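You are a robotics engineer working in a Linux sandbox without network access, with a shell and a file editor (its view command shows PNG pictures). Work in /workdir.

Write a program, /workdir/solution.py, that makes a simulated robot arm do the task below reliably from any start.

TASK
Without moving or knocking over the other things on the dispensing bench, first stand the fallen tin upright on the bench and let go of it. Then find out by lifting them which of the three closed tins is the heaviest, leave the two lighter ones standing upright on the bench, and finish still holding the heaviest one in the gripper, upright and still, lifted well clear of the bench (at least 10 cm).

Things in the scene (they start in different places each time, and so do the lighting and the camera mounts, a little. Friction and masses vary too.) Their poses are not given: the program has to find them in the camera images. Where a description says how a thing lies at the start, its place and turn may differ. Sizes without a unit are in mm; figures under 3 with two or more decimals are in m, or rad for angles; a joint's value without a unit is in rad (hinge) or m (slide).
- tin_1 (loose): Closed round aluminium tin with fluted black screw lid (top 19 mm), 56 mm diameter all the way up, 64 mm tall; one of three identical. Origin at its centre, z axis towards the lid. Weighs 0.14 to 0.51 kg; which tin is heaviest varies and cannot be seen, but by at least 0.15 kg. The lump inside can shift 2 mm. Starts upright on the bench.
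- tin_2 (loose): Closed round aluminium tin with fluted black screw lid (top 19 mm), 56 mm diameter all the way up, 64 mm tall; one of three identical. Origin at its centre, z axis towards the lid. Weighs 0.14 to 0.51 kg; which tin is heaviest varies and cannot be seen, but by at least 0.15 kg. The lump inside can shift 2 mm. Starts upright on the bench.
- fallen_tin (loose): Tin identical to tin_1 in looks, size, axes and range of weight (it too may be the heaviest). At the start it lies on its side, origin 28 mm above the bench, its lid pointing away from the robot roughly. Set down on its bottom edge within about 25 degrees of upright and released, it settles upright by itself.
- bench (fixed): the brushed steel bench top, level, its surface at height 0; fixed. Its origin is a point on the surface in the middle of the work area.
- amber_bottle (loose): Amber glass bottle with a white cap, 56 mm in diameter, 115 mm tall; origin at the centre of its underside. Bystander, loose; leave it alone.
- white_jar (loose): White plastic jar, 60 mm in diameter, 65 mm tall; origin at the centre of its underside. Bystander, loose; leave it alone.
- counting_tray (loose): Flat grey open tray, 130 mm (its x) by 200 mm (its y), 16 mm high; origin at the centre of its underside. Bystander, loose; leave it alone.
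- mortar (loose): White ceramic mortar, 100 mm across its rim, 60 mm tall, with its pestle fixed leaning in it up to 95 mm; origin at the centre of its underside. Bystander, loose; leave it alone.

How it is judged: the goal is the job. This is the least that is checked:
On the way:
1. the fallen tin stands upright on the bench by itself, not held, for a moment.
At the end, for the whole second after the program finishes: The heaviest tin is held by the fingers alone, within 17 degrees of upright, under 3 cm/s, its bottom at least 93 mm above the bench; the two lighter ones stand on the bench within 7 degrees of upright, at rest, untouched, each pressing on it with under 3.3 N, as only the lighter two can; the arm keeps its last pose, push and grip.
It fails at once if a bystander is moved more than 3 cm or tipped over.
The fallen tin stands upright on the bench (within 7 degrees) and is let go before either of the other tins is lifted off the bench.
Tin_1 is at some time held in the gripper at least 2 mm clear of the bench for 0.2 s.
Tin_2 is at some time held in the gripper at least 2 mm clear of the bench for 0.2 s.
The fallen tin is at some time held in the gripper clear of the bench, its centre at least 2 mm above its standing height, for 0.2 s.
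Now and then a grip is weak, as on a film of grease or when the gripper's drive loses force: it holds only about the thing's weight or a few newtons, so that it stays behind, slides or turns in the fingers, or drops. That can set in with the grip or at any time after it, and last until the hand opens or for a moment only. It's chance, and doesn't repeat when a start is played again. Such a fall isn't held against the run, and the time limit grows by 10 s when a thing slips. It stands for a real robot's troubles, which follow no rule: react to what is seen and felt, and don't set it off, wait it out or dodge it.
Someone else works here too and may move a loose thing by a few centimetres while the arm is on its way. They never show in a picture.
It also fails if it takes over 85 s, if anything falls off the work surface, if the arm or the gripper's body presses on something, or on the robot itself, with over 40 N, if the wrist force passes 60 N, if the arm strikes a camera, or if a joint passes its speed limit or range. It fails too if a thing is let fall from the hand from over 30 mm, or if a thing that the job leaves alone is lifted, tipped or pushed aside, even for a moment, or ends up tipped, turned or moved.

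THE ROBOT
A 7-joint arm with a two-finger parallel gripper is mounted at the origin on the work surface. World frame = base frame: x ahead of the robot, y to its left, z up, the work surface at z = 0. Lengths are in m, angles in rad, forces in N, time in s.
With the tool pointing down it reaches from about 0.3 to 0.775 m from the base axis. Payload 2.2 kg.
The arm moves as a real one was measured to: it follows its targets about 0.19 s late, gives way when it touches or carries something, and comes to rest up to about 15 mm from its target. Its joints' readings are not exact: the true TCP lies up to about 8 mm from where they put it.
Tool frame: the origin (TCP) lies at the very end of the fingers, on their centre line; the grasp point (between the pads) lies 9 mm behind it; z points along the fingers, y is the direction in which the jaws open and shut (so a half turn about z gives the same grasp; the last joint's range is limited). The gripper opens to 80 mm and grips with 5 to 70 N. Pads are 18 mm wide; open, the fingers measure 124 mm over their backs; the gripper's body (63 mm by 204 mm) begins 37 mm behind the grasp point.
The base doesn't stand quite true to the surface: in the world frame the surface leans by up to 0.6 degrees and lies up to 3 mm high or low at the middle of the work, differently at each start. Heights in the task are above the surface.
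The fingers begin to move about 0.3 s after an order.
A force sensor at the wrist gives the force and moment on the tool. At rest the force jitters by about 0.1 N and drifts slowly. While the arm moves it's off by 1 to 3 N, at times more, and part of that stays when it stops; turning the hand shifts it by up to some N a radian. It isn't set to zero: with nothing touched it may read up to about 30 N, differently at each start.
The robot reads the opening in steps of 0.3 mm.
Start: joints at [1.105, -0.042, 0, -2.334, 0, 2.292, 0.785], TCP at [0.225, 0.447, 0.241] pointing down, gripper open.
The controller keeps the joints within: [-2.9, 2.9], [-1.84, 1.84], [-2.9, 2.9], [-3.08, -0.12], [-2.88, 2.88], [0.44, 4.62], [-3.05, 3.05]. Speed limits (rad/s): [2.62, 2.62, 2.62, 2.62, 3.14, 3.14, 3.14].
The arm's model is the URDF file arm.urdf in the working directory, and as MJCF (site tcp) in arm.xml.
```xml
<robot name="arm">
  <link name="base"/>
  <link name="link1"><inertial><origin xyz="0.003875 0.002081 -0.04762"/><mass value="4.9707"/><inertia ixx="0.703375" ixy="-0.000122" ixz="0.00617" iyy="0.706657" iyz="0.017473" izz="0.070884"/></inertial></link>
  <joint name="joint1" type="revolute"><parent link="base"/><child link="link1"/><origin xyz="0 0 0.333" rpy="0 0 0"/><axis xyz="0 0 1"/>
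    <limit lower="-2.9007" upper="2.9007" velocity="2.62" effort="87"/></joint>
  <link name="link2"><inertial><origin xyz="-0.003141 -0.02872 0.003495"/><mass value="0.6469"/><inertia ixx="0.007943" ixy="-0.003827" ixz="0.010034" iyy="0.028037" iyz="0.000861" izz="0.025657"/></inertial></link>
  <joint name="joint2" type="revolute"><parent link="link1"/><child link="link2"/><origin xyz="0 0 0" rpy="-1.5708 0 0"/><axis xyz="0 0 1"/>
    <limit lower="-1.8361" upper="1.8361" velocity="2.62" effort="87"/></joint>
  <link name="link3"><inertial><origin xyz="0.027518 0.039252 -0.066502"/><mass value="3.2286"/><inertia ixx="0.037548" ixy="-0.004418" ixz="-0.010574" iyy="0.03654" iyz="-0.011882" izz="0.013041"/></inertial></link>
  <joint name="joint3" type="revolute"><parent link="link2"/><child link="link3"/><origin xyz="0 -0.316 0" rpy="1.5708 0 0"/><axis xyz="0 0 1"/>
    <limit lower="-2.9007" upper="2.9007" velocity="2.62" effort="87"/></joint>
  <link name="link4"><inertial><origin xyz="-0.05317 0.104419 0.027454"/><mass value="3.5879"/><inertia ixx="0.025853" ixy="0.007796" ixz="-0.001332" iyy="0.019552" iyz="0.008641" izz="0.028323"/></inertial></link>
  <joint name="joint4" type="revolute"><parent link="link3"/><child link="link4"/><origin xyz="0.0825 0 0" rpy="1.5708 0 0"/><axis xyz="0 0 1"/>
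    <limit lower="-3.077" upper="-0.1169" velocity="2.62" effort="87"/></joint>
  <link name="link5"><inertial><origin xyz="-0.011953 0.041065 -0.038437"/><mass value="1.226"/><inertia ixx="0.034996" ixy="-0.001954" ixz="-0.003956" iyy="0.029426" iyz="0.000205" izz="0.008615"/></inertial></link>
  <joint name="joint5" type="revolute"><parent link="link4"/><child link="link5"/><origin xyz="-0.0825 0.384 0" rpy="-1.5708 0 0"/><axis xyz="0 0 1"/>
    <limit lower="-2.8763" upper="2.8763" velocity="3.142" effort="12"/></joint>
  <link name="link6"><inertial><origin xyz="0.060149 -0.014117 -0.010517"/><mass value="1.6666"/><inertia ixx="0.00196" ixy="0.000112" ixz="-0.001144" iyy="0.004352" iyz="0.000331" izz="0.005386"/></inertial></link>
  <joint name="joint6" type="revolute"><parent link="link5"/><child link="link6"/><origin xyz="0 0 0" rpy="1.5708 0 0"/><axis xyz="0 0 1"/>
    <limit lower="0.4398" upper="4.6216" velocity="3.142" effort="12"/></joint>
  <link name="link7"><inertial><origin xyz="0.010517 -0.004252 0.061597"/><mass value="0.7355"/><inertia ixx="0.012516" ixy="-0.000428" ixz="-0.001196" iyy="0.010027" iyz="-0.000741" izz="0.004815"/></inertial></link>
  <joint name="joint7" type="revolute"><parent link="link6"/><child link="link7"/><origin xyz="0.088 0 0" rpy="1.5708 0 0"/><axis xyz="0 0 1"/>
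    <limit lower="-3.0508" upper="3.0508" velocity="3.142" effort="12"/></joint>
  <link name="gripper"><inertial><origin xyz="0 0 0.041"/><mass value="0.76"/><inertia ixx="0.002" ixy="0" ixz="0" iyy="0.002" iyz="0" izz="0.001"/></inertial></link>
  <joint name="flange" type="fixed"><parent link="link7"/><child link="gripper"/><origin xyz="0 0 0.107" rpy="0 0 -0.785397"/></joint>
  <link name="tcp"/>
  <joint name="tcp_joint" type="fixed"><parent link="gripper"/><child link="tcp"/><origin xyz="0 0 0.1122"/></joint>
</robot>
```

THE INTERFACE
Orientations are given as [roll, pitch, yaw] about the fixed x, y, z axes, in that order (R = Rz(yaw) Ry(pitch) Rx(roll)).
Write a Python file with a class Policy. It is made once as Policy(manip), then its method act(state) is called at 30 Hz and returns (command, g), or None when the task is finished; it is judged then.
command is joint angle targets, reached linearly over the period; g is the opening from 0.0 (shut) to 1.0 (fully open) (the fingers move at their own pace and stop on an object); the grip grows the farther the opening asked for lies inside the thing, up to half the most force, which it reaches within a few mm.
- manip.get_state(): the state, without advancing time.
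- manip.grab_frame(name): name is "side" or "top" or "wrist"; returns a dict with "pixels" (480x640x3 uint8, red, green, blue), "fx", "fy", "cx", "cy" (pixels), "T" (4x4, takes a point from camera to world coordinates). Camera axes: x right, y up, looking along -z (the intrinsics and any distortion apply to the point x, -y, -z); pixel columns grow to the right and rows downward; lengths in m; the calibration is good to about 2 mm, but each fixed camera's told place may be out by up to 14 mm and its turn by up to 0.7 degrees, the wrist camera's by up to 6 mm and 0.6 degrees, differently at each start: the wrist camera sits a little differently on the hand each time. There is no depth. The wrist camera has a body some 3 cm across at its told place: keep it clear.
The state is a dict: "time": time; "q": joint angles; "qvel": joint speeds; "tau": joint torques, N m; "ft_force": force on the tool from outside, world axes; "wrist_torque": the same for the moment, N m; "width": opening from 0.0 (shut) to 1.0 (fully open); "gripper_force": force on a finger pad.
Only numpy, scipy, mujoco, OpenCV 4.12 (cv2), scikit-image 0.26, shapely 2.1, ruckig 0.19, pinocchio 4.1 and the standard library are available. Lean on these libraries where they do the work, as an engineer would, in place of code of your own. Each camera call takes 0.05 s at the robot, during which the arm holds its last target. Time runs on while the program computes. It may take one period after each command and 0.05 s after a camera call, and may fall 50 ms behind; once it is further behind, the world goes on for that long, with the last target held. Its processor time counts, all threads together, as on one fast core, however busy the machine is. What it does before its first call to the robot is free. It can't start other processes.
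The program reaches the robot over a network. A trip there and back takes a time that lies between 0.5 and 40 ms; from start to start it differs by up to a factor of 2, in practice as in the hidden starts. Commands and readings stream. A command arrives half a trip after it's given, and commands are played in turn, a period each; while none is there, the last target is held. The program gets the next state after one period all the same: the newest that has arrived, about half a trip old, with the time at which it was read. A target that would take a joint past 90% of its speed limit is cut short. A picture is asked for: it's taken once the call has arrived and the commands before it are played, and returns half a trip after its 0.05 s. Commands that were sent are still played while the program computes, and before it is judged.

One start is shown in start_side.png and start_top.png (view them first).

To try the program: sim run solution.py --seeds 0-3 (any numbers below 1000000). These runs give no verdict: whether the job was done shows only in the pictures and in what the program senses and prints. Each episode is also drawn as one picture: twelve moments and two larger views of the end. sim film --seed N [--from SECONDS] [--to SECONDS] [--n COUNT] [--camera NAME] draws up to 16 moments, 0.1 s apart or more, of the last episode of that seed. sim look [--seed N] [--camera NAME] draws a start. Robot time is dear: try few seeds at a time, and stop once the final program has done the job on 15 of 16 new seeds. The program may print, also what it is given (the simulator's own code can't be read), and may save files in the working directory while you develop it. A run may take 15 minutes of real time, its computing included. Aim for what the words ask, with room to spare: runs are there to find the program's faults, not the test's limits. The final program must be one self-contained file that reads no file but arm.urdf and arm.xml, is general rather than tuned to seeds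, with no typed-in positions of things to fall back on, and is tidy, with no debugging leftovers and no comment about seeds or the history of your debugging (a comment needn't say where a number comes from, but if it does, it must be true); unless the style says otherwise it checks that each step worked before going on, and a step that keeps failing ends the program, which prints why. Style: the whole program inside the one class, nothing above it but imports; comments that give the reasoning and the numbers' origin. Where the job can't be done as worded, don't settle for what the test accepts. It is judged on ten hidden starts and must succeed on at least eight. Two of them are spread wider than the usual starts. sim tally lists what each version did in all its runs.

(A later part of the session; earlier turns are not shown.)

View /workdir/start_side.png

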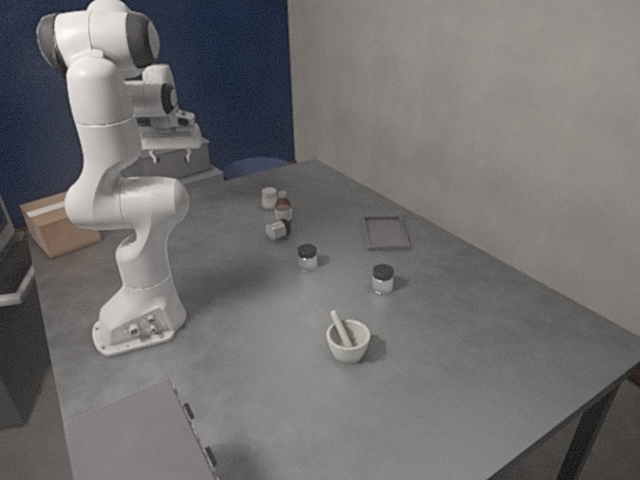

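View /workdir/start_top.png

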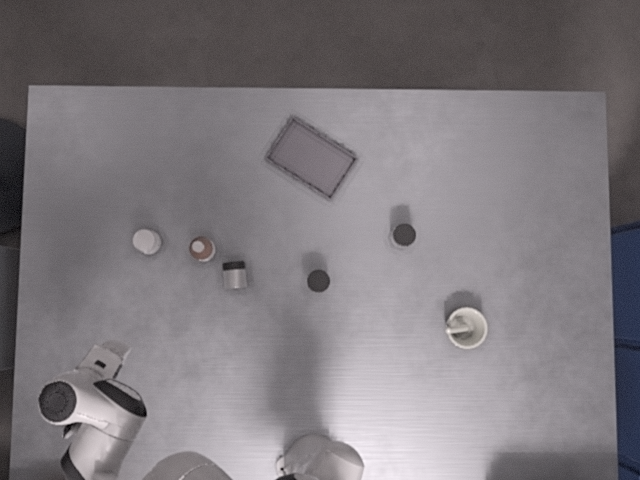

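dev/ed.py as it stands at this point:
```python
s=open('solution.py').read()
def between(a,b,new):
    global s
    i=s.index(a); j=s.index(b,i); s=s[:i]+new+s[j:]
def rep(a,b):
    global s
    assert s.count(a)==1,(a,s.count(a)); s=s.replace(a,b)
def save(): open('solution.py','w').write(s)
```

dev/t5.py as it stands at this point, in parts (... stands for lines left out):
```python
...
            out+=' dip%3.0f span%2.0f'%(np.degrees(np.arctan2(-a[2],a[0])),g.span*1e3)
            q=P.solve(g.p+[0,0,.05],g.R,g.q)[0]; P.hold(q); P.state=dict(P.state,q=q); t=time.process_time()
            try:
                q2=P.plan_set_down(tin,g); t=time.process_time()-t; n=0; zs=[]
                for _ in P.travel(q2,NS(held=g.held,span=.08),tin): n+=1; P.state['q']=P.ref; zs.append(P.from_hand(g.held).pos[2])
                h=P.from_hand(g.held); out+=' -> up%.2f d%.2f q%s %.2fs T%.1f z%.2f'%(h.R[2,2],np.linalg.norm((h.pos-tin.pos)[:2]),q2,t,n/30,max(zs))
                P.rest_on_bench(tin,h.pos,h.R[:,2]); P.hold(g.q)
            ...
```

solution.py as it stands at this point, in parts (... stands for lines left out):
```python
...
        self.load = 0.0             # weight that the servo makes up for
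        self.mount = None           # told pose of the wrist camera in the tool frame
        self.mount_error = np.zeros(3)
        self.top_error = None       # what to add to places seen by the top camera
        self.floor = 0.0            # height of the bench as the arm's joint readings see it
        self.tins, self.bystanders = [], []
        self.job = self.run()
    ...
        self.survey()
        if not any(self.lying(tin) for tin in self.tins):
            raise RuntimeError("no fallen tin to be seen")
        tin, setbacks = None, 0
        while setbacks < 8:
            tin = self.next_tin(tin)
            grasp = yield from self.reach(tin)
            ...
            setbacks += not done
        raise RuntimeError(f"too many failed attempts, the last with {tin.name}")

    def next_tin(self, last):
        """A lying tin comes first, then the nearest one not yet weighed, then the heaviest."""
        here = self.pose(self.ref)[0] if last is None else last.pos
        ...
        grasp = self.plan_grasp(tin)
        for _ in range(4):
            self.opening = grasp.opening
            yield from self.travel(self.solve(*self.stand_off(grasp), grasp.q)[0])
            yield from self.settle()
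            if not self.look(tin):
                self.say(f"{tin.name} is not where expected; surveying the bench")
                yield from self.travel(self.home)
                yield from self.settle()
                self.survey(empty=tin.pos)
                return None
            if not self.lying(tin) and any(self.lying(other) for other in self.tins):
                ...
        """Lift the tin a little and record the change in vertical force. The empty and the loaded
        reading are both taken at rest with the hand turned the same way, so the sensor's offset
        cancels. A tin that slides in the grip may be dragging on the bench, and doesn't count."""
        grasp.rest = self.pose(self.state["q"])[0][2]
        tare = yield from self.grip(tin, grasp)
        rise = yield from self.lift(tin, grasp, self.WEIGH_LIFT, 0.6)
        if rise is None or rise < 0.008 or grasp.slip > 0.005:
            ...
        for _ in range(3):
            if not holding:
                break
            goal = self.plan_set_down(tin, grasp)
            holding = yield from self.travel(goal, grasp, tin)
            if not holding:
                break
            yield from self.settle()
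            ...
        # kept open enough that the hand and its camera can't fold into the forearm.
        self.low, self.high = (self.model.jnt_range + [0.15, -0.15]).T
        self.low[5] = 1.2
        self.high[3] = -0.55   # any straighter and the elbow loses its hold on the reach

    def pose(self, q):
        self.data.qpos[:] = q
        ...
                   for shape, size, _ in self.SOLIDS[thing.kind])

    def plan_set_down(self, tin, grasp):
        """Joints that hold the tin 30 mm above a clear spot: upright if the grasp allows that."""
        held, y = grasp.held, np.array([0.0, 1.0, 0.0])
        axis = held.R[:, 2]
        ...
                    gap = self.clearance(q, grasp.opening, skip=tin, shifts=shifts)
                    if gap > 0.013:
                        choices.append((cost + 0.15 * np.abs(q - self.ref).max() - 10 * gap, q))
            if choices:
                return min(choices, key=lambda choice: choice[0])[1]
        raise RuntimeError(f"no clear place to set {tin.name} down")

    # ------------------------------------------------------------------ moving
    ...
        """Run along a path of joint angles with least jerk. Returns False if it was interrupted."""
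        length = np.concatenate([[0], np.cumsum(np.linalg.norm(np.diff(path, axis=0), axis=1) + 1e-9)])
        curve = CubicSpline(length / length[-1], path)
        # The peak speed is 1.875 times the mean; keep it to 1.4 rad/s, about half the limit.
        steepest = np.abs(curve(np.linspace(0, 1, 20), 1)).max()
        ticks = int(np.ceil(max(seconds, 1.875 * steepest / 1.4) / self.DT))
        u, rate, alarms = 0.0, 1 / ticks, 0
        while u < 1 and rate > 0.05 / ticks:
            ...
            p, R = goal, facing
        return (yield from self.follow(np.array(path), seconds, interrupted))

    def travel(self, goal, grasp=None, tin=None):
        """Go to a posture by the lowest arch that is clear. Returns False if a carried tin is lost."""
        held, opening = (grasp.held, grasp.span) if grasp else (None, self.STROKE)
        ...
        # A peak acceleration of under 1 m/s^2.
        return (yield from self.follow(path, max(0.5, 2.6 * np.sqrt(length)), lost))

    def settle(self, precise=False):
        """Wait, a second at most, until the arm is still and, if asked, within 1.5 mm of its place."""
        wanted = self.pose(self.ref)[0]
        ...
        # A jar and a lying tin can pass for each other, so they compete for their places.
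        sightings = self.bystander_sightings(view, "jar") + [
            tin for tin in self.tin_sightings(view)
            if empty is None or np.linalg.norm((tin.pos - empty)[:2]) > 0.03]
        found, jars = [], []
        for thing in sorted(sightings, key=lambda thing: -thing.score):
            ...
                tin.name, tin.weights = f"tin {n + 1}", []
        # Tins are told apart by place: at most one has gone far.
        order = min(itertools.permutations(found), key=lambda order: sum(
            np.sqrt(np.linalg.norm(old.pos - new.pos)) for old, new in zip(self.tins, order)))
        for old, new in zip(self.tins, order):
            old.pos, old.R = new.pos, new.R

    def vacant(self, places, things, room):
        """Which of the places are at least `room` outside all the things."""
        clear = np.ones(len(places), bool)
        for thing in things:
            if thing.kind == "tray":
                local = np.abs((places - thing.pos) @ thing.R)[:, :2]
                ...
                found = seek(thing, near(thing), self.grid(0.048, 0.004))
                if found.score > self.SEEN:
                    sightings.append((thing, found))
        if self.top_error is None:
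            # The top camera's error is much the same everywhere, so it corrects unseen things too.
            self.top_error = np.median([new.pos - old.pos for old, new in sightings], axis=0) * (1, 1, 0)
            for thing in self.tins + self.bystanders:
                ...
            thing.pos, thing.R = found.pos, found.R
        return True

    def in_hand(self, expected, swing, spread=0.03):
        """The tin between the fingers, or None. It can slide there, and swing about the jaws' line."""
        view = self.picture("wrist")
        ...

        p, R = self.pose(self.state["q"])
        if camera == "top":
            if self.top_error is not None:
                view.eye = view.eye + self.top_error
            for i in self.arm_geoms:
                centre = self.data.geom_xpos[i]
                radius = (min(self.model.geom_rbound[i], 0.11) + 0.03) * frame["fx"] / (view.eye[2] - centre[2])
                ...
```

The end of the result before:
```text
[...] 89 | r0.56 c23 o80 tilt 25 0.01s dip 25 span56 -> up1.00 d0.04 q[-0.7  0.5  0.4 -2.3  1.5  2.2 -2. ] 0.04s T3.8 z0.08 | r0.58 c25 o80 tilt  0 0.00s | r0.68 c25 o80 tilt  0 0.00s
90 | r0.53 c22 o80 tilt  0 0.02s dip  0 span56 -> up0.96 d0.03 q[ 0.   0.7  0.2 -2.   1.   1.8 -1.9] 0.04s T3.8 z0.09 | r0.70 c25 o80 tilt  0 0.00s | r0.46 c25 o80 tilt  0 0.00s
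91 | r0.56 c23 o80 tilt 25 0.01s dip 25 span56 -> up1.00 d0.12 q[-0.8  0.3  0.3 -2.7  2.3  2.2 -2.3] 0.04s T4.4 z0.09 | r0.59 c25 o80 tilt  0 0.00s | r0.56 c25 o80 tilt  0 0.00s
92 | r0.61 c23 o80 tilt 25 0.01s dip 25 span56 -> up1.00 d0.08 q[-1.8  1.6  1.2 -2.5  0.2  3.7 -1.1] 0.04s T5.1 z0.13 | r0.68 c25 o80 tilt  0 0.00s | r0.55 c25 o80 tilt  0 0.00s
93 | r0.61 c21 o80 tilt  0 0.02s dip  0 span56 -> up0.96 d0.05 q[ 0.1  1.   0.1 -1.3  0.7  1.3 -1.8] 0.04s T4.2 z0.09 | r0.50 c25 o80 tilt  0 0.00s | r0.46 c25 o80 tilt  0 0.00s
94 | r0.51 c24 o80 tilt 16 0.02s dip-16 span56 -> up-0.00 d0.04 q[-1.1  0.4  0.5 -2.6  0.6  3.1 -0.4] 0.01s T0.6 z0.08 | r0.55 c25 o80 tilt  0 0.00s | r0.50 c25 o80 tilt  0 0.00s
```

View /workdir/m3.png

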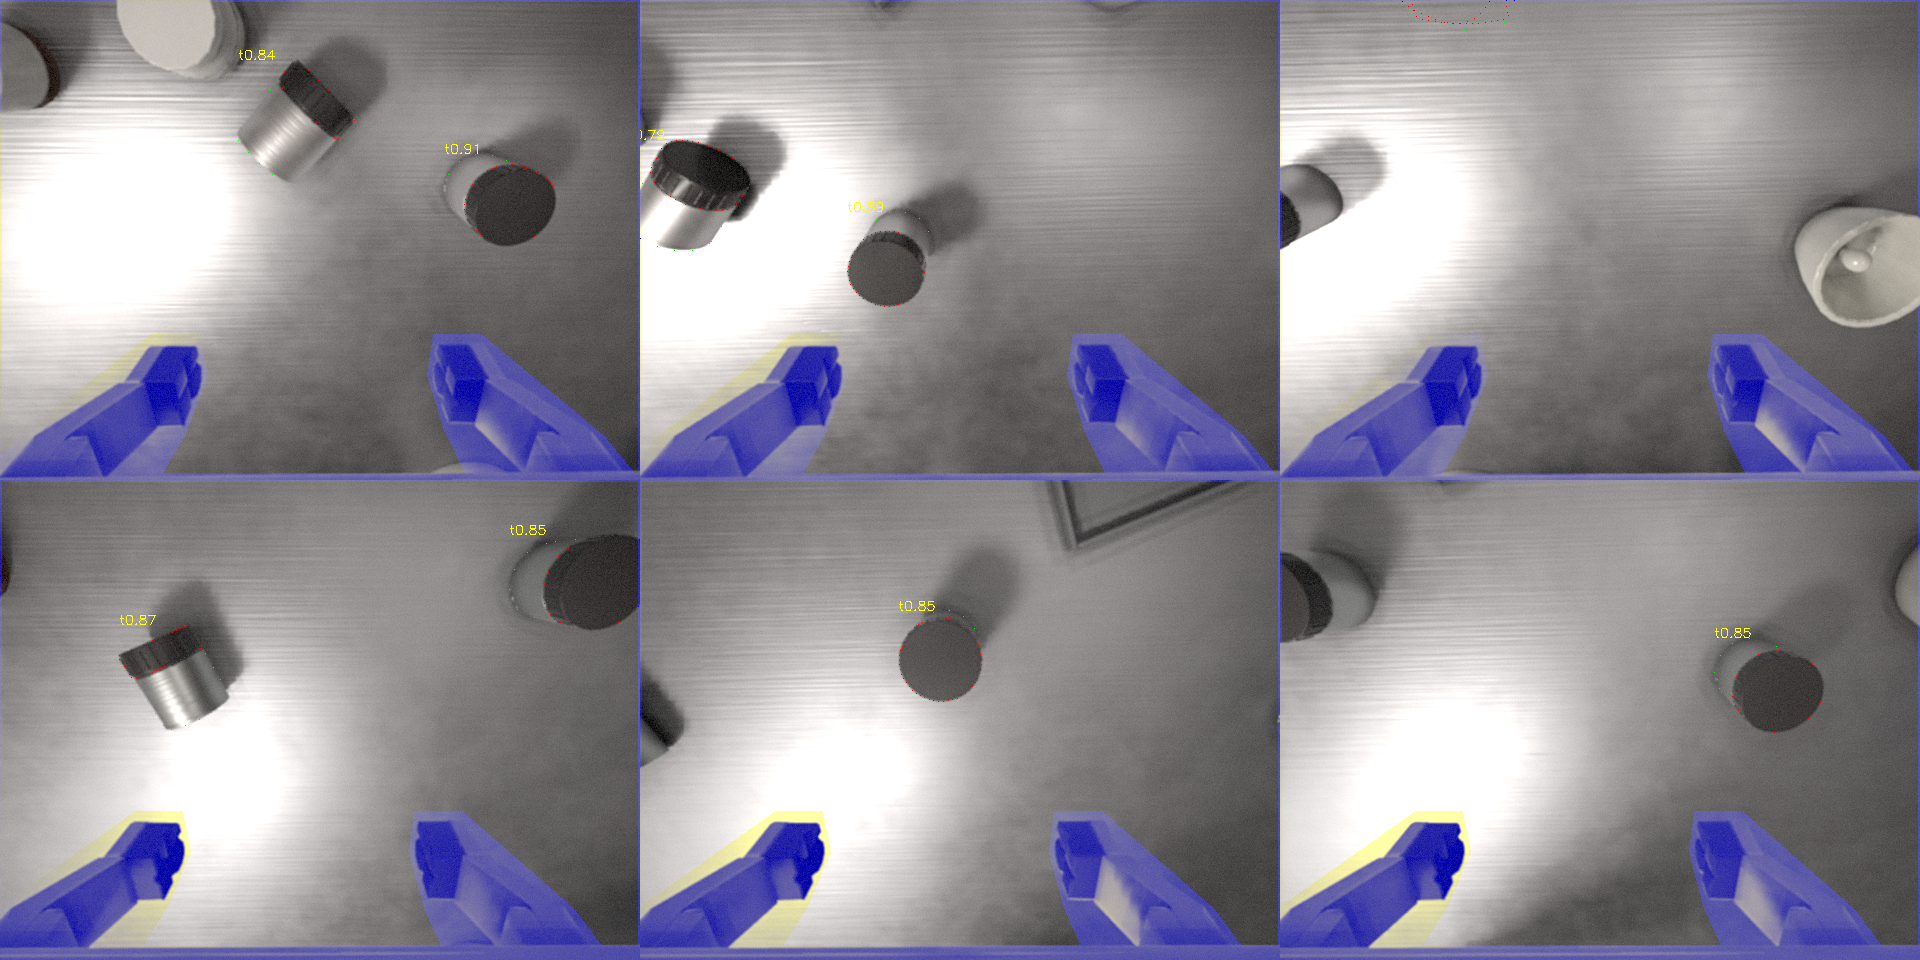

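```bash
cd /workdir; cat > dev/ed4.py <<'E'
from ed import *
rep('''        self.high[3] = -0.55   # any straighter and the elbow loses its hold on the reach
''','''        # The elbow stays up and a little bent, far from the bench and from full stretch.
        self.high[1], self.low[2], self.high[2], self.high[3] = 1.25, -0.7, 0.7, -0.55
''')
rep('''        # The peak speed is 1.875 times the mean; keep it to 1.4 rad/s, about half the limit.
        steepest = np.abs(curve(np.linspace(0, 1, 20), 1)).max()
        ticks = int(np.ceil(max(seconds, 1.875 * steepest / 1.4) / self.DT))''','''        # The peak speed is 1.875 times the mean.
        quickest = 1.875 * (np.abs(curve(np.linspace(0, 1, 20), 1)) / self.TOP_SPEED).max()
        ticks = int(np.ceil(max(seconds, quickest) / self.DT))''')
rep('''    LAG = 5 ''','''    TOP_SPEED = np.array([1.3, 1.3, 1.3, 1.3, 1.9, 1.9, 1.9])   # 50 to 60% of the limits
    LAG = 5 ''')
between('    def travel(self','    def settle(self','''    def route(self, goal, opening, skip=None, held=None):
        """The lowest arch to a posture that is clear, as a path of joint angles, or None."""
        ends = [(q, *self.pose(q)) for q in (self.ref, goal)]
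        enough = min([0.02] + [self.clearance(q, opening, skip, held) - 0.002 for q, _, _ in ends])
        for rise in (0.0, 0.05, 0.10, 0.16, 0.24, 0.32):
            raised = [self.solve(p + rise * self.UP, R, q)[0] for q, p, R in ends]
            path = BPoly(np.array([self.ref, *raised, goal])[:, None], [0, 1])(np.linspace(0, 1, 25))
            if all(self.clearance(q, opening, skip, held) >= enough for q in path[1:-1]):
                return path
        return None

    def travel(self, path, interrupted=None):
        """Follow a route with a peak acceleration of under 1 m/s^2."""
        length = np.linalg.norm(np.diff([self.pose(q)[0] for q in path], axis=0), axis=1).sum()
        return (yield from self.follow(path, max(0.5, 2.6 * np.sqrt(length)), interrupted))

    def go_to(self, goal):
        """Take the empty hand to a posture, and let it come to rest."""
        if np.abs(goal - self.ref).max() > 0.01:
            path = self.route(goal, self.STROKE)
            if path is None:
                raise RuntimeError("no clear path")
            yield from self.travel(path)
            yield from self.settle()

''')
rep('''            yield from self.travel(self.solve(*self.stand_off(grasp), grasp.q)[0])
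            yield from self.settle()
''','''            yield from self.go_to(self.solve(*self.stand_off(grasp), grasp.q)[0])
''')
rep('''                yield from self.travel(self.home)
                yield from self.settle()
''','''                yield from self.go_to(self.home)
''')
rep('''            goal = self.plan_set_down(tin, grasp)
            holding = yield from self.travel(goal, grasp, tin)
''','''            holding = yield from self.travel(self.plan_set_down(tin, grasp), lambda: not self.gripping(grasp))
''')
rep('''        """Joints that hold the tin 30 mm above a clear spot''','''        """A route that takes the tin to 30 mm above a clear spot''')
rep('''            if choices:
                return min(choices, key=lambda choice: choice[0])[1]
''','''            for _, q in sorted(choices, key=lambda choice: choice[0])[:8]:
                path = self.route(q, grasp.span, tin, held)
                if path is not None:
                    return path
''')
rep('''        tin, setbacks = None, 0
''','''        yield from self.overview(self.next_tin(None))
        tin, setbacks = None, 0
''')
rep('''    def next_tin(self''','''    def overview(self, tin):
        """Look straight down on the tin and its neighbours from high up, to tie the top camera's
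        map to the arm before going anywhere near them."""
        bearing = np.arctan2(tin.pos[1], tin.pos[0])
        R = self.downward(bearing) @ self.turn((0, 1, 0), np.arcsin(self.mount[0, 2]))
        eye = self.turn(self.UP, bearing) @ (min(np.hypot(*tin.pos[:2]), 0.62), 0, 0.38)
        yield from self.go_to(self.posture(eye - R @ self.mount[:3, 3], R)[0])
        self.look(tin)

    def next_tin(self''')
between('        if self.top_error is None:\n            # The top','    def in_hand','''        self.update_map(sightings)
        return True

    def update_map(self, sightings):
        """Take over what the wrist camera saw. The top camera's error changes only slowly across
        the bench, so a thing not yet seen is moved along with the nearest one that has been."""
        fresh = [(thing.mapped, (found.pos - thing.mapped) * (1, 1, 0))
                 for thing, found in sightings if thing.mapped is not None]
        if not self.anchors:
            # The first sighting is of the tin being approached, the likeliest to have been shoved.
            self.top_error = np.median([shift for _, shift in fresh[1:] or fresh], axis=0)
        self.anchors += [(place, shift) for place, shift in fresh
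                         if np.linalg.norm(shift - self.top_error) < 0.015]
        for thing, found in sightings:
            thing.pos, thing.R, thing.mapped = found.pos, found.R, None
        self.apply_anchors()

    def apply_anchors(self):
        for thing in self.tins + self.bystanders:
            if thing.mapped is not None and self.anchors:
                _, shift = min(self.anchors, key=lambda anchor: np.linalg.norm(anchor[0] - thing.mapped))
                thing.pos = thing.mapped + shift

''')
rep('''            if self.top_error is not None:
                view.eye = view.eye + self.top_error
''','')
rep('''        self.top_error = None       # what to add to places seen by the top camera
''','''        self.top_error = np.zeros(3)   # what to add, roughly, to places seen by the top camera
        self.anchors = []           # the same more exactly, at some places: (place, shift)
''')
rep('np.linalg.norm((tin.pos - empty)[:2]) > 0.03','np.linalg.norm((tin.pos + self.top_error - empty)[:2]) > 0.03')
rep('np.sqrt(np.linalg.norm(old.pos - new.pos))','np.sqrt(np.linalg.norm(new.pos + self.top_error - old.pos))')
rep('''            old.pos, old.R = new.pos, new.R

    def vacant''','''            old.pos, old.R = new.pos, new.R
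        for thing in self.tins + self.bystanders:
            thing.mapped = thing.pos   # until the wrist camera has seen it
        self.apply_anchors()

    def vacant''')
rep('''        grasp.rest = self.pose(self.state["q"])[0][2]
''','')
save()
E
PYTHONPATH=dev python dev/ed4.py
python - <<'E'
s=open('/workdir/dev/t5.py').read()
s=s.replace("q2=P.plan_set_down(tin,g);","pa=P.plan_set_down(tin,g); q2=pa[-1];").replace("P.travel(q2,NS(held=g.held,span=.08),tin)","P.travel(pa)")
open('/workdir/dev/t5.py','w').write(s)
E
python dev/t5.py | cut -d'|' -f1,2
cat > dev/wrap.py <<'E'

import pickle as _pk, os as _os
_Base=Policy
class Policy(_Base):
    def __init__(s,m):
        super().__init__(m); s.L=[]; s.V=[]; s.E=[]; s.key=None
    def act(s,st):
        try: r=super().act(st)
        except BaseException:
            s.dump(); raise
        if r is None: s.dump(); return None
        s.L.append(dict(st,ref=s.ref.copy(),cmd=r[0].copy(),g=r[1],trim=s.trim.copy(),load=s.load))
        if len(s.L)%300==0: s.dump(False)
        return r
    def dump(s,full=True):
        _pk.dump((s.L,s.V if full else [],s.E,s.mount_error),open('dev/log_%s.pkl'%s.key,'wb'))
    def say(s,t): s.E.append((s.state['time'],t)); super().say(t)
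    def picture(s,c):
        v=super().picture(c)
        if c=='top' and s.key is None: s.key='%05d'%(abs(v.eye[0])*1e7%1e5); print('log',s.key)
        s.V.append(dict(t=s.state['time'],cam=c,rgb=v.rgb,eye=v.eye,R=v.R,st=s.state,fits=[])); return v
    def search(s,v,*a,**k):
        r=super().search(v,*a,**k)
        if v.camera=='wrist': s.V[-1]['fits'].append((r.kind,r.pos.copy(),r.R.copy(),float(r.score)))
        return r
    def plan_grasp(s,t):
        g=super().plan_grasp(t); s.E.append((s.state['time'],'plan %s pos %s c%.0f o%.0f span%.0f tilt%.0f'%(t.name,(t.pos*1e3).round(1),g.clearance*1e3,g.opening*1e3,g.span*1e3,np.degrees(np.arccos(min(1,-g.R[2,2])))))); return g
    def in_hand(s,e,*a,**k):
        r=super().in_hand(e,*a,**k); x=s.to_hand(e)
        if r is None: s.E.append((s.state['time'],'in_hand none'))
        else:
            h=s.to_hand(r); s.E.append((s.state['time'],'in_hand %s d %s ang %.1f sc %.2f'%((h.pos*1e3).round(1),((h.pos-x.pos)*1e3).round(1),np.degrees(s.angle(h.R.T@x.R)),r.score)))
        return r
    def hold(s,q):
        super().hold(q)
        if s.mount is not None: s.E.append((s.state['time'],'hold tcp %s floor %.1f'%((s.pose(q)[0]*1e3).round(1),s.floor*1e3)))
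E
cat > dev/go.sh <<'E'
cd /workdir; cat solution.py dev/wrap.py > dev/logged.py; sim run dev/logged.py --seeds $1
E
bash dev/go.sh 2-3
```

```text
1 | r0.55 c25 o80 tilt  0 0.03s dip106 span64 -> up0.00 d0.09 q[ 0.5  0.3  0.  -2.5 -0.   2.8 -0.2] 0.01s T0.8 z0.08 
2 | r0.53 c24 o80 tilt 16 0.01s dip 16 span56 -> up1.00 d0.01 q[ 0.   0.7  0.2 -2.   1.   1.8 -1.9] 0.04s T3.3 z0.09 
3 | r0.55 c23 o80 tilt 25 0.00s dip 25 span56 -> up1.00 d0.06 q[-0.5  0.6  0.2 -2.   1.   1.9 -1.8] 0.04s T3.2 z0.10 
4 | r0.45 c23 o80 tilt 25 0.01s dip 25 span56 -> up1.00 d0.04 q[ 0.1  0.6  0.2 -2.2  1.   1.9 -1.9] 0.04s T3.2 z0.10 
5 | r0.69 c22 o80 tilt 16 0.01s dip 16 span56 -> up1.00 d0.17 q[-0.3  0.9  0.1 -1.6  0.7  1.4 -1.9] 0.04s T3.1 z0.09 
6 | r0.43 c23 o80 tilt 25 0.01s dip 25 span56 -> up1.00 d0.01 q[-1.   0.5  0.2 -2.3  1.   1.9 -2. ] 0.04s T3.2 z0.10 
7 | r0.56 c25 o80 tilt  0 0.02s dip133 span64 -> up0.00 d0.06 q[-0.3  0.6  0.  -2.  -0.   2.6 -1.4] 0.01s T0.7 z0.08 
8 | r0.50 c24 o80 tilt 16 0.02s dip-16 span56 -> up-0.00 d0.03 q[ 0.8  0.4 -0.5 -2.6 -0.6  3.1  2. ] 0.01s T0.5 z0.08 
9 | r0.62 c23 o80 tilt 25 0.00s dip 25 span56 -> up1.00 d0.12 q[-1.   0.5  0.4 -2.3  1.5  2.2 -2. ] 0.04s T2.7 z0.08 
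10 | r0.67 c23 o80 tilt 25 0.00s dip 25 span56 -> up1.00 d0.08 q[-0.1  1.   0.1 -1.2  0.6  1.4 -1.7] 0.04s T3.2 z0.10 
11 | r0.66 c24 o80 tilt 16 0.01s dip 16 span56 -> up1.00 d0.22 q[-0.3  0.4  0.2 -2.7  2.3  2.  -2.4] 0.05s T5.2 z0.17 
12 | r0.45 c23 o80 tilt 25 0.01s dip 25 span56 -> up1.00 d0.02 q[-1.1  0.5  0.2 -2.3  1.   1.9 -2. ] 0.04s T3.0 z0.09 
55 | r0.56 c23 o80 tilt 25 0.00s dip 25 span56 -> up1.00 d0.00 q[ 0.1  0.9  0.1 -1.5  0.6  1.5 -1.8] 0.04s T3.0 z0.10 
56 | r0.70 c25 o80 tilt  0 0.02s dip 67 span64 -> up0.00 d0.19 q[ 0.5  0.4  0.  -2.3 -0.   2.7 -0.8] 0.01s T1.3 z0.11 
57 | r0.64 c20 o80 tilt 25 0.01s dip 25 span56 -> up1.00 d0.14 q[-0.2  0.5  0.4 -2.3  1.5  2.2 -2. ] 0.04s T3.2 z0.08 
58 | r0.61 c25 o80 tilt 15 0.03s dip 43 span64 -> up0.00 d0.08 q[-0.5  0.5  0.  -2.2 -0.   2.7 -1.4] 0.01s T0.8 z0.08 
59 | r0.51 c23 o80 tilt 25 0.00s dip 25 span56 -> up1.00 d0.04 q[-0.3  0.6  0.2 -2.2  1.   1.9 -1.9] 0.04s T3.0 z0.09 
60 | r0.49 c23 o80 tilt 25 0.01s dip 25 span56 -> up1.00 d0.04 q[-1.2  0.5  0.3 -2.4  1.6  2.2 -2. ] 0.04s T3.2 z0.09 
61 | r0.56 c25 o80 tilt  0 0.02s dip 80 span64 -> up0.00 d0.04 q[-0.6  0.4  0.  -2.3 -0.   2.7 -0.8] 0.01s T0.6 z0.08 
62 | r0.51 c23 o80 tilt 25 0.00s dip 25 span56 -> up1.00 d0.03 q[ 0.2  0.7  0.1 -1.8  0.6  1.6 -1.9] 0.04s T3.2 z0.10 
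63 | r0.50 c25 o80 tilt  0 0.01s dip  0 span56 -> up0.96 d0.02 q[-1.   0.8  0.1 -1.7  0.7  1.4 -1.9] 0.04s T3.4 z0.09 
64 | r0.43 c23 o80 tilt 25 0.00s dip 25 span56 -> up1.00 d0.01 q[-0.8  0.5  0.2 -2.3  1.   1.9 -2. ] 0.04s T3.1 z0.10 
65 | r0.59 c25 o80 tilt  0 0.02s dip 54 span64 -> up0.00 d0.11 q[-0.5  0.3  0.  -2.5 -0.   2.8 -0.8] 0.01s T0.9 z0.08 
66 | r0.59 c23 o80 tilt 25 0.01s dip 25 span56 -> up1.00 d0.11 q[-0.7  0.6  0.2 -2.2  1.   1.9 -1.9] 0.04s T3.0 z0.09 
67 | r0.52 c23 o80 tilt 25 0.00s dip 25 span56 -> up1.00 d0.06 q[-0.5  0.6  0.2 -2.2  1.   1.9 -1.9] 0.04s T3.1 z0.10 
68 | r0.46 c23 o80 tilt 25 0.01s dip 25 span56 -> up1.00 d0.02 q[-0.3  0.5  0.2 -2.3  1.   1.9 -2. ] 0.05s T3.1 z0.10 
69 | r0.59 c14 o80 tilt 26 0.02s dip 25 span56 -> up1.00 d0.13 q[-0.2  0.6  0.2 -2.2  1.   1.9 -1.9] 0.05s T3.8 z0.13 
70 | r0.63 c23 o80 tilt 25 0.01s dip 25 span56 -> up1.00 d0.04 q[-0.2  1.   0.1 -1.2  0.6  1.4 -1.7] 0.05s T3.0 z0.10 
71 | r0.64 c25 o80 tilt  0 0.03s dip 75 span64 -> up0.00 d0.06 q[ 0.4  0.6  0.  -2.  -0.   2.6  2.4] 0.01s T0.7 z0.08 
72 | r0.46 c23 o80 tilt 25 0.01s dip 25 span56 -> up1.00 d0.02 q[-0.5  0.6  0.1 -2.   0.6  1.6 -2. ] 0.04s T3.1 z0.10 
73 | r0.65 c12 o80 tilt 26 0.02s dip 25 span56 -> up1.00 d0.15 q[-0.2  1.   0.1 -1.2  0.6  1.4 -1.7] 0.04s T2.7 z0.09 
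74 | r0.57 c23 o80 tilt 25 0.01s dip 25 span56 -> up1.00 d0.13 q[-0.1  0.4  0.3 -2.6  2.3  2.2 -2.3] 0.04s T2.9 z0.08 
75 | r0.60 c23 o80 tilt 25 0.01s dip 25 span56 -> up1.00 d0.08 q[-0.8  0.5  0.4 -2.3  1.5  2.2 -2. ] 0.04s T3.2 z0.10 
76 | r0.64 c23 o80 tilt 25 0.01s dip 25 span56 -> up1.00 d0.06 q[-0.   1.   0.1 -1.2  0.6  1.4 -1.7] 0.04s T3.3 z0.10 
77 | r0.55 c23 o80 tilt 25 0.01s dip 25 span56 -> up1.00 d0.08 q[-0.6  0.7  0.1 -1.8  0.6  1.6 -1.9] 0.04s T2.9 z0.09 
78 | r0.45 c25 o80 tilt 15 0.03s dip 74 span64 -> up0.00 d0.07 q[-0.4  0.2  0.  -2.7 -0.   2.9 -0.2] 0.01s T0.7 z0.08 
79 | r0.49 c23 o80 tilt 25 0.01s dip 25 span56 -> up1.00 d0.01 q[-0.4  0.6  0.2 -2.2  1.   1.9 -1.9] 0.04s T3.1 z0.10 
80 | r0.69 c25 o80 tilt  0 0.02s dip123 span64 -> up0.00 d0.18 q[ 0.4  0.6  0.  -2.  -0.   2.6 -0.2] 0.01s T2.1 z0.11 
81 | r0.59 c24 o80 tilt 16 0.02s dip-16 span56 -> up-0.00 d0.08 q[-0.3  0.4 -0.3 -2.5 -0.5  3.1  1.9] 0.01s T0.8 z0.08 
82 | r0.53 c16 o80 tilt 25 0.01s dip 25 span56 -> up1.00 d0.07 q[-0.4  0.6  0.2 -2.   1.   1.9 -1.8] 0.04s T2.9 z0.09 
83 | r0.60 c15 o80 tilt 26 0.02s dip 25 span56 -> up1.00 d0.13 q[-0.4  0.9  0.1 -1.5  0.6  1.5 -1.8] 0.04s T3.0 z0.11 
84 | r0.61 c25 o80 tilt  0 0.02s dip150 span64 -> up0.00 d0.09 q[-0.4  0.4  0.  -2.3 -0.   2.7 -1.4] 0.01s T0.8 z0.08 
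85 | r0.43 c23 o80 tilt 25 0.01s dip 25 span56 -> up1.00 d0.07 q[-0.5  0.6  0.1 -2.1  0.6  1.7 -2. ] 0.05s T3.1 z0.10 
86 | r0.52 c23 o80 tilt 25 0.01s dip 25 span56 -> up1.00 d0.02 q[-0.3  0.8  0.1 -1.7  0.6  1.5 -1.9] 0.04s T2.9 z0.09 
87 | r0.65 c24 o80 tilt 16 0.01s dip 16 span56 -> up1.00 d0.06 q[-0.4  0.9  0.3 -1.7  1.   1.8 -1.7] 0.04s T3.0 z0.09 
88 | r0.65 c24 o80 tilt 16 0.01s dip 16 span56 -> up1.00 d0.07 q[-0.5  0.8  0.5 -2.   1.5  2.2 -1.9] 0.05s T3.3 z0.09 
89 | r0.56 c23 o80 tilt 25 0.01s dip 25 span56 -> up1.00 d0.04 q[-0.7  0.5  0.4 -2.3  1.5  2.2 -2. ] 0.04s T2.8 z0.08 
90 | r0.53 c22 o80 tilt  0 0.02s dip  0 span56 -> up0.96 d0.03 q[ 0.   0.7  0.2 -2.   1.   1.8 -1.9] 0.04s T3.3 z0.09 
91 | r0.56 c23 o80 tilt 25 0.01s dip 25 span56 -> up1.00 d0.12 q[-0.8  0.3  0.3 -2.7  2.3  2.2 -2.3] 0.04s T3.3 z0.09 
92 | r0.61 c23 o80 tilt 25 0.01s dip 25 span56 -> up1.00 d0.11 q[-1.   0.5  0.4 -2.3  1.5  2.2 -2. ] 0.04s T2.6 z0.08 
93 | r0.61 c21 o80 tilt  0 0.02s dip  0 span56 -> up0.96 d0.05 q[ 0.1  1.   0.1 -1.3  0.7  1.3 -1.8] 0.05s T3.6 z0.09 
94 | r0.51 c24 o80 tilt 16 0.02s dip-16 span56 -> up-0.00 d0.04 q[-1.1  0.4  0.5 -2.6  0.6  3.1 -0.4] 0.01s T0.6 z0.08 
seed 2: ran (85.68 s, 1.31 s of it while the program computed)
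  peaks (forces smoothed over 0.04 s; joint_speed as a share of its limit): {'wrist_N': 8.68, 'joint_speed': 0.6}
  printed:
    log 79297
     15.6 s  let go of tin 3 upright
     22.1 s  tin 3 weighs 2.27 N
     30.5 s  tin 1 slipped in the grip
     38.2 s  tin 1 slipped in the grip
     45.2 s  tin 1 slipped in the grip
     52.2 s  tin 1 slipped in the grip
     59.3 s  tin 1 slipped in the grip
     66.0 s  tin 1 slipped in the grip
     73.8 s  tin 1 slipped in the grip
     80.9 s  tin 1 slipped in the grip
     84.2 s  giving up: too many failed attempts, the last with tin 1
seed 3: ran (98.81 s, 1.34 s of it while the program computed)
  peaks (forces smoothed over 0.04 s; joint_speed as a share of its limit): {'wrist_N': 10.08, 'joint_speed': 0.6}
  printed:
    log 63334
     14.9 s  let go of tin 3 upright
     19.5 s  tin 3 slipped in the grip
     21.0 s  felt no bench under tin 3
     26.7 s  tin 3 weighs 2.71 N
     34.9 s  tin 1 slipped in the grip
     41.8 s  tin 1 slipped in the grip
     49.3 s  tin 1 weighs 4.69 N
     58.3 s  tin 2 weighs 1.71 N
     67.0 s  tin 1 slipped in the grip
     68.5 s  felt no bench under tin 1
     73.8 s  tin 1 slipped in the grip
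     75.2 s  felt no bench under tin 1
     80.6 s  tin 1 slipped in the grip
     87.4 s  tin 1 slipped in the grip
     94.1 s  tin 1 slipped in the grip
     97.4 s  giving up: too many failed attempts, the last with tin 1
seed 2 drawn, picture: /workdir/pics/film_4_2.png
seed 3 drawn, picture: /workdir/pics/film_4_3.png
2 run
```

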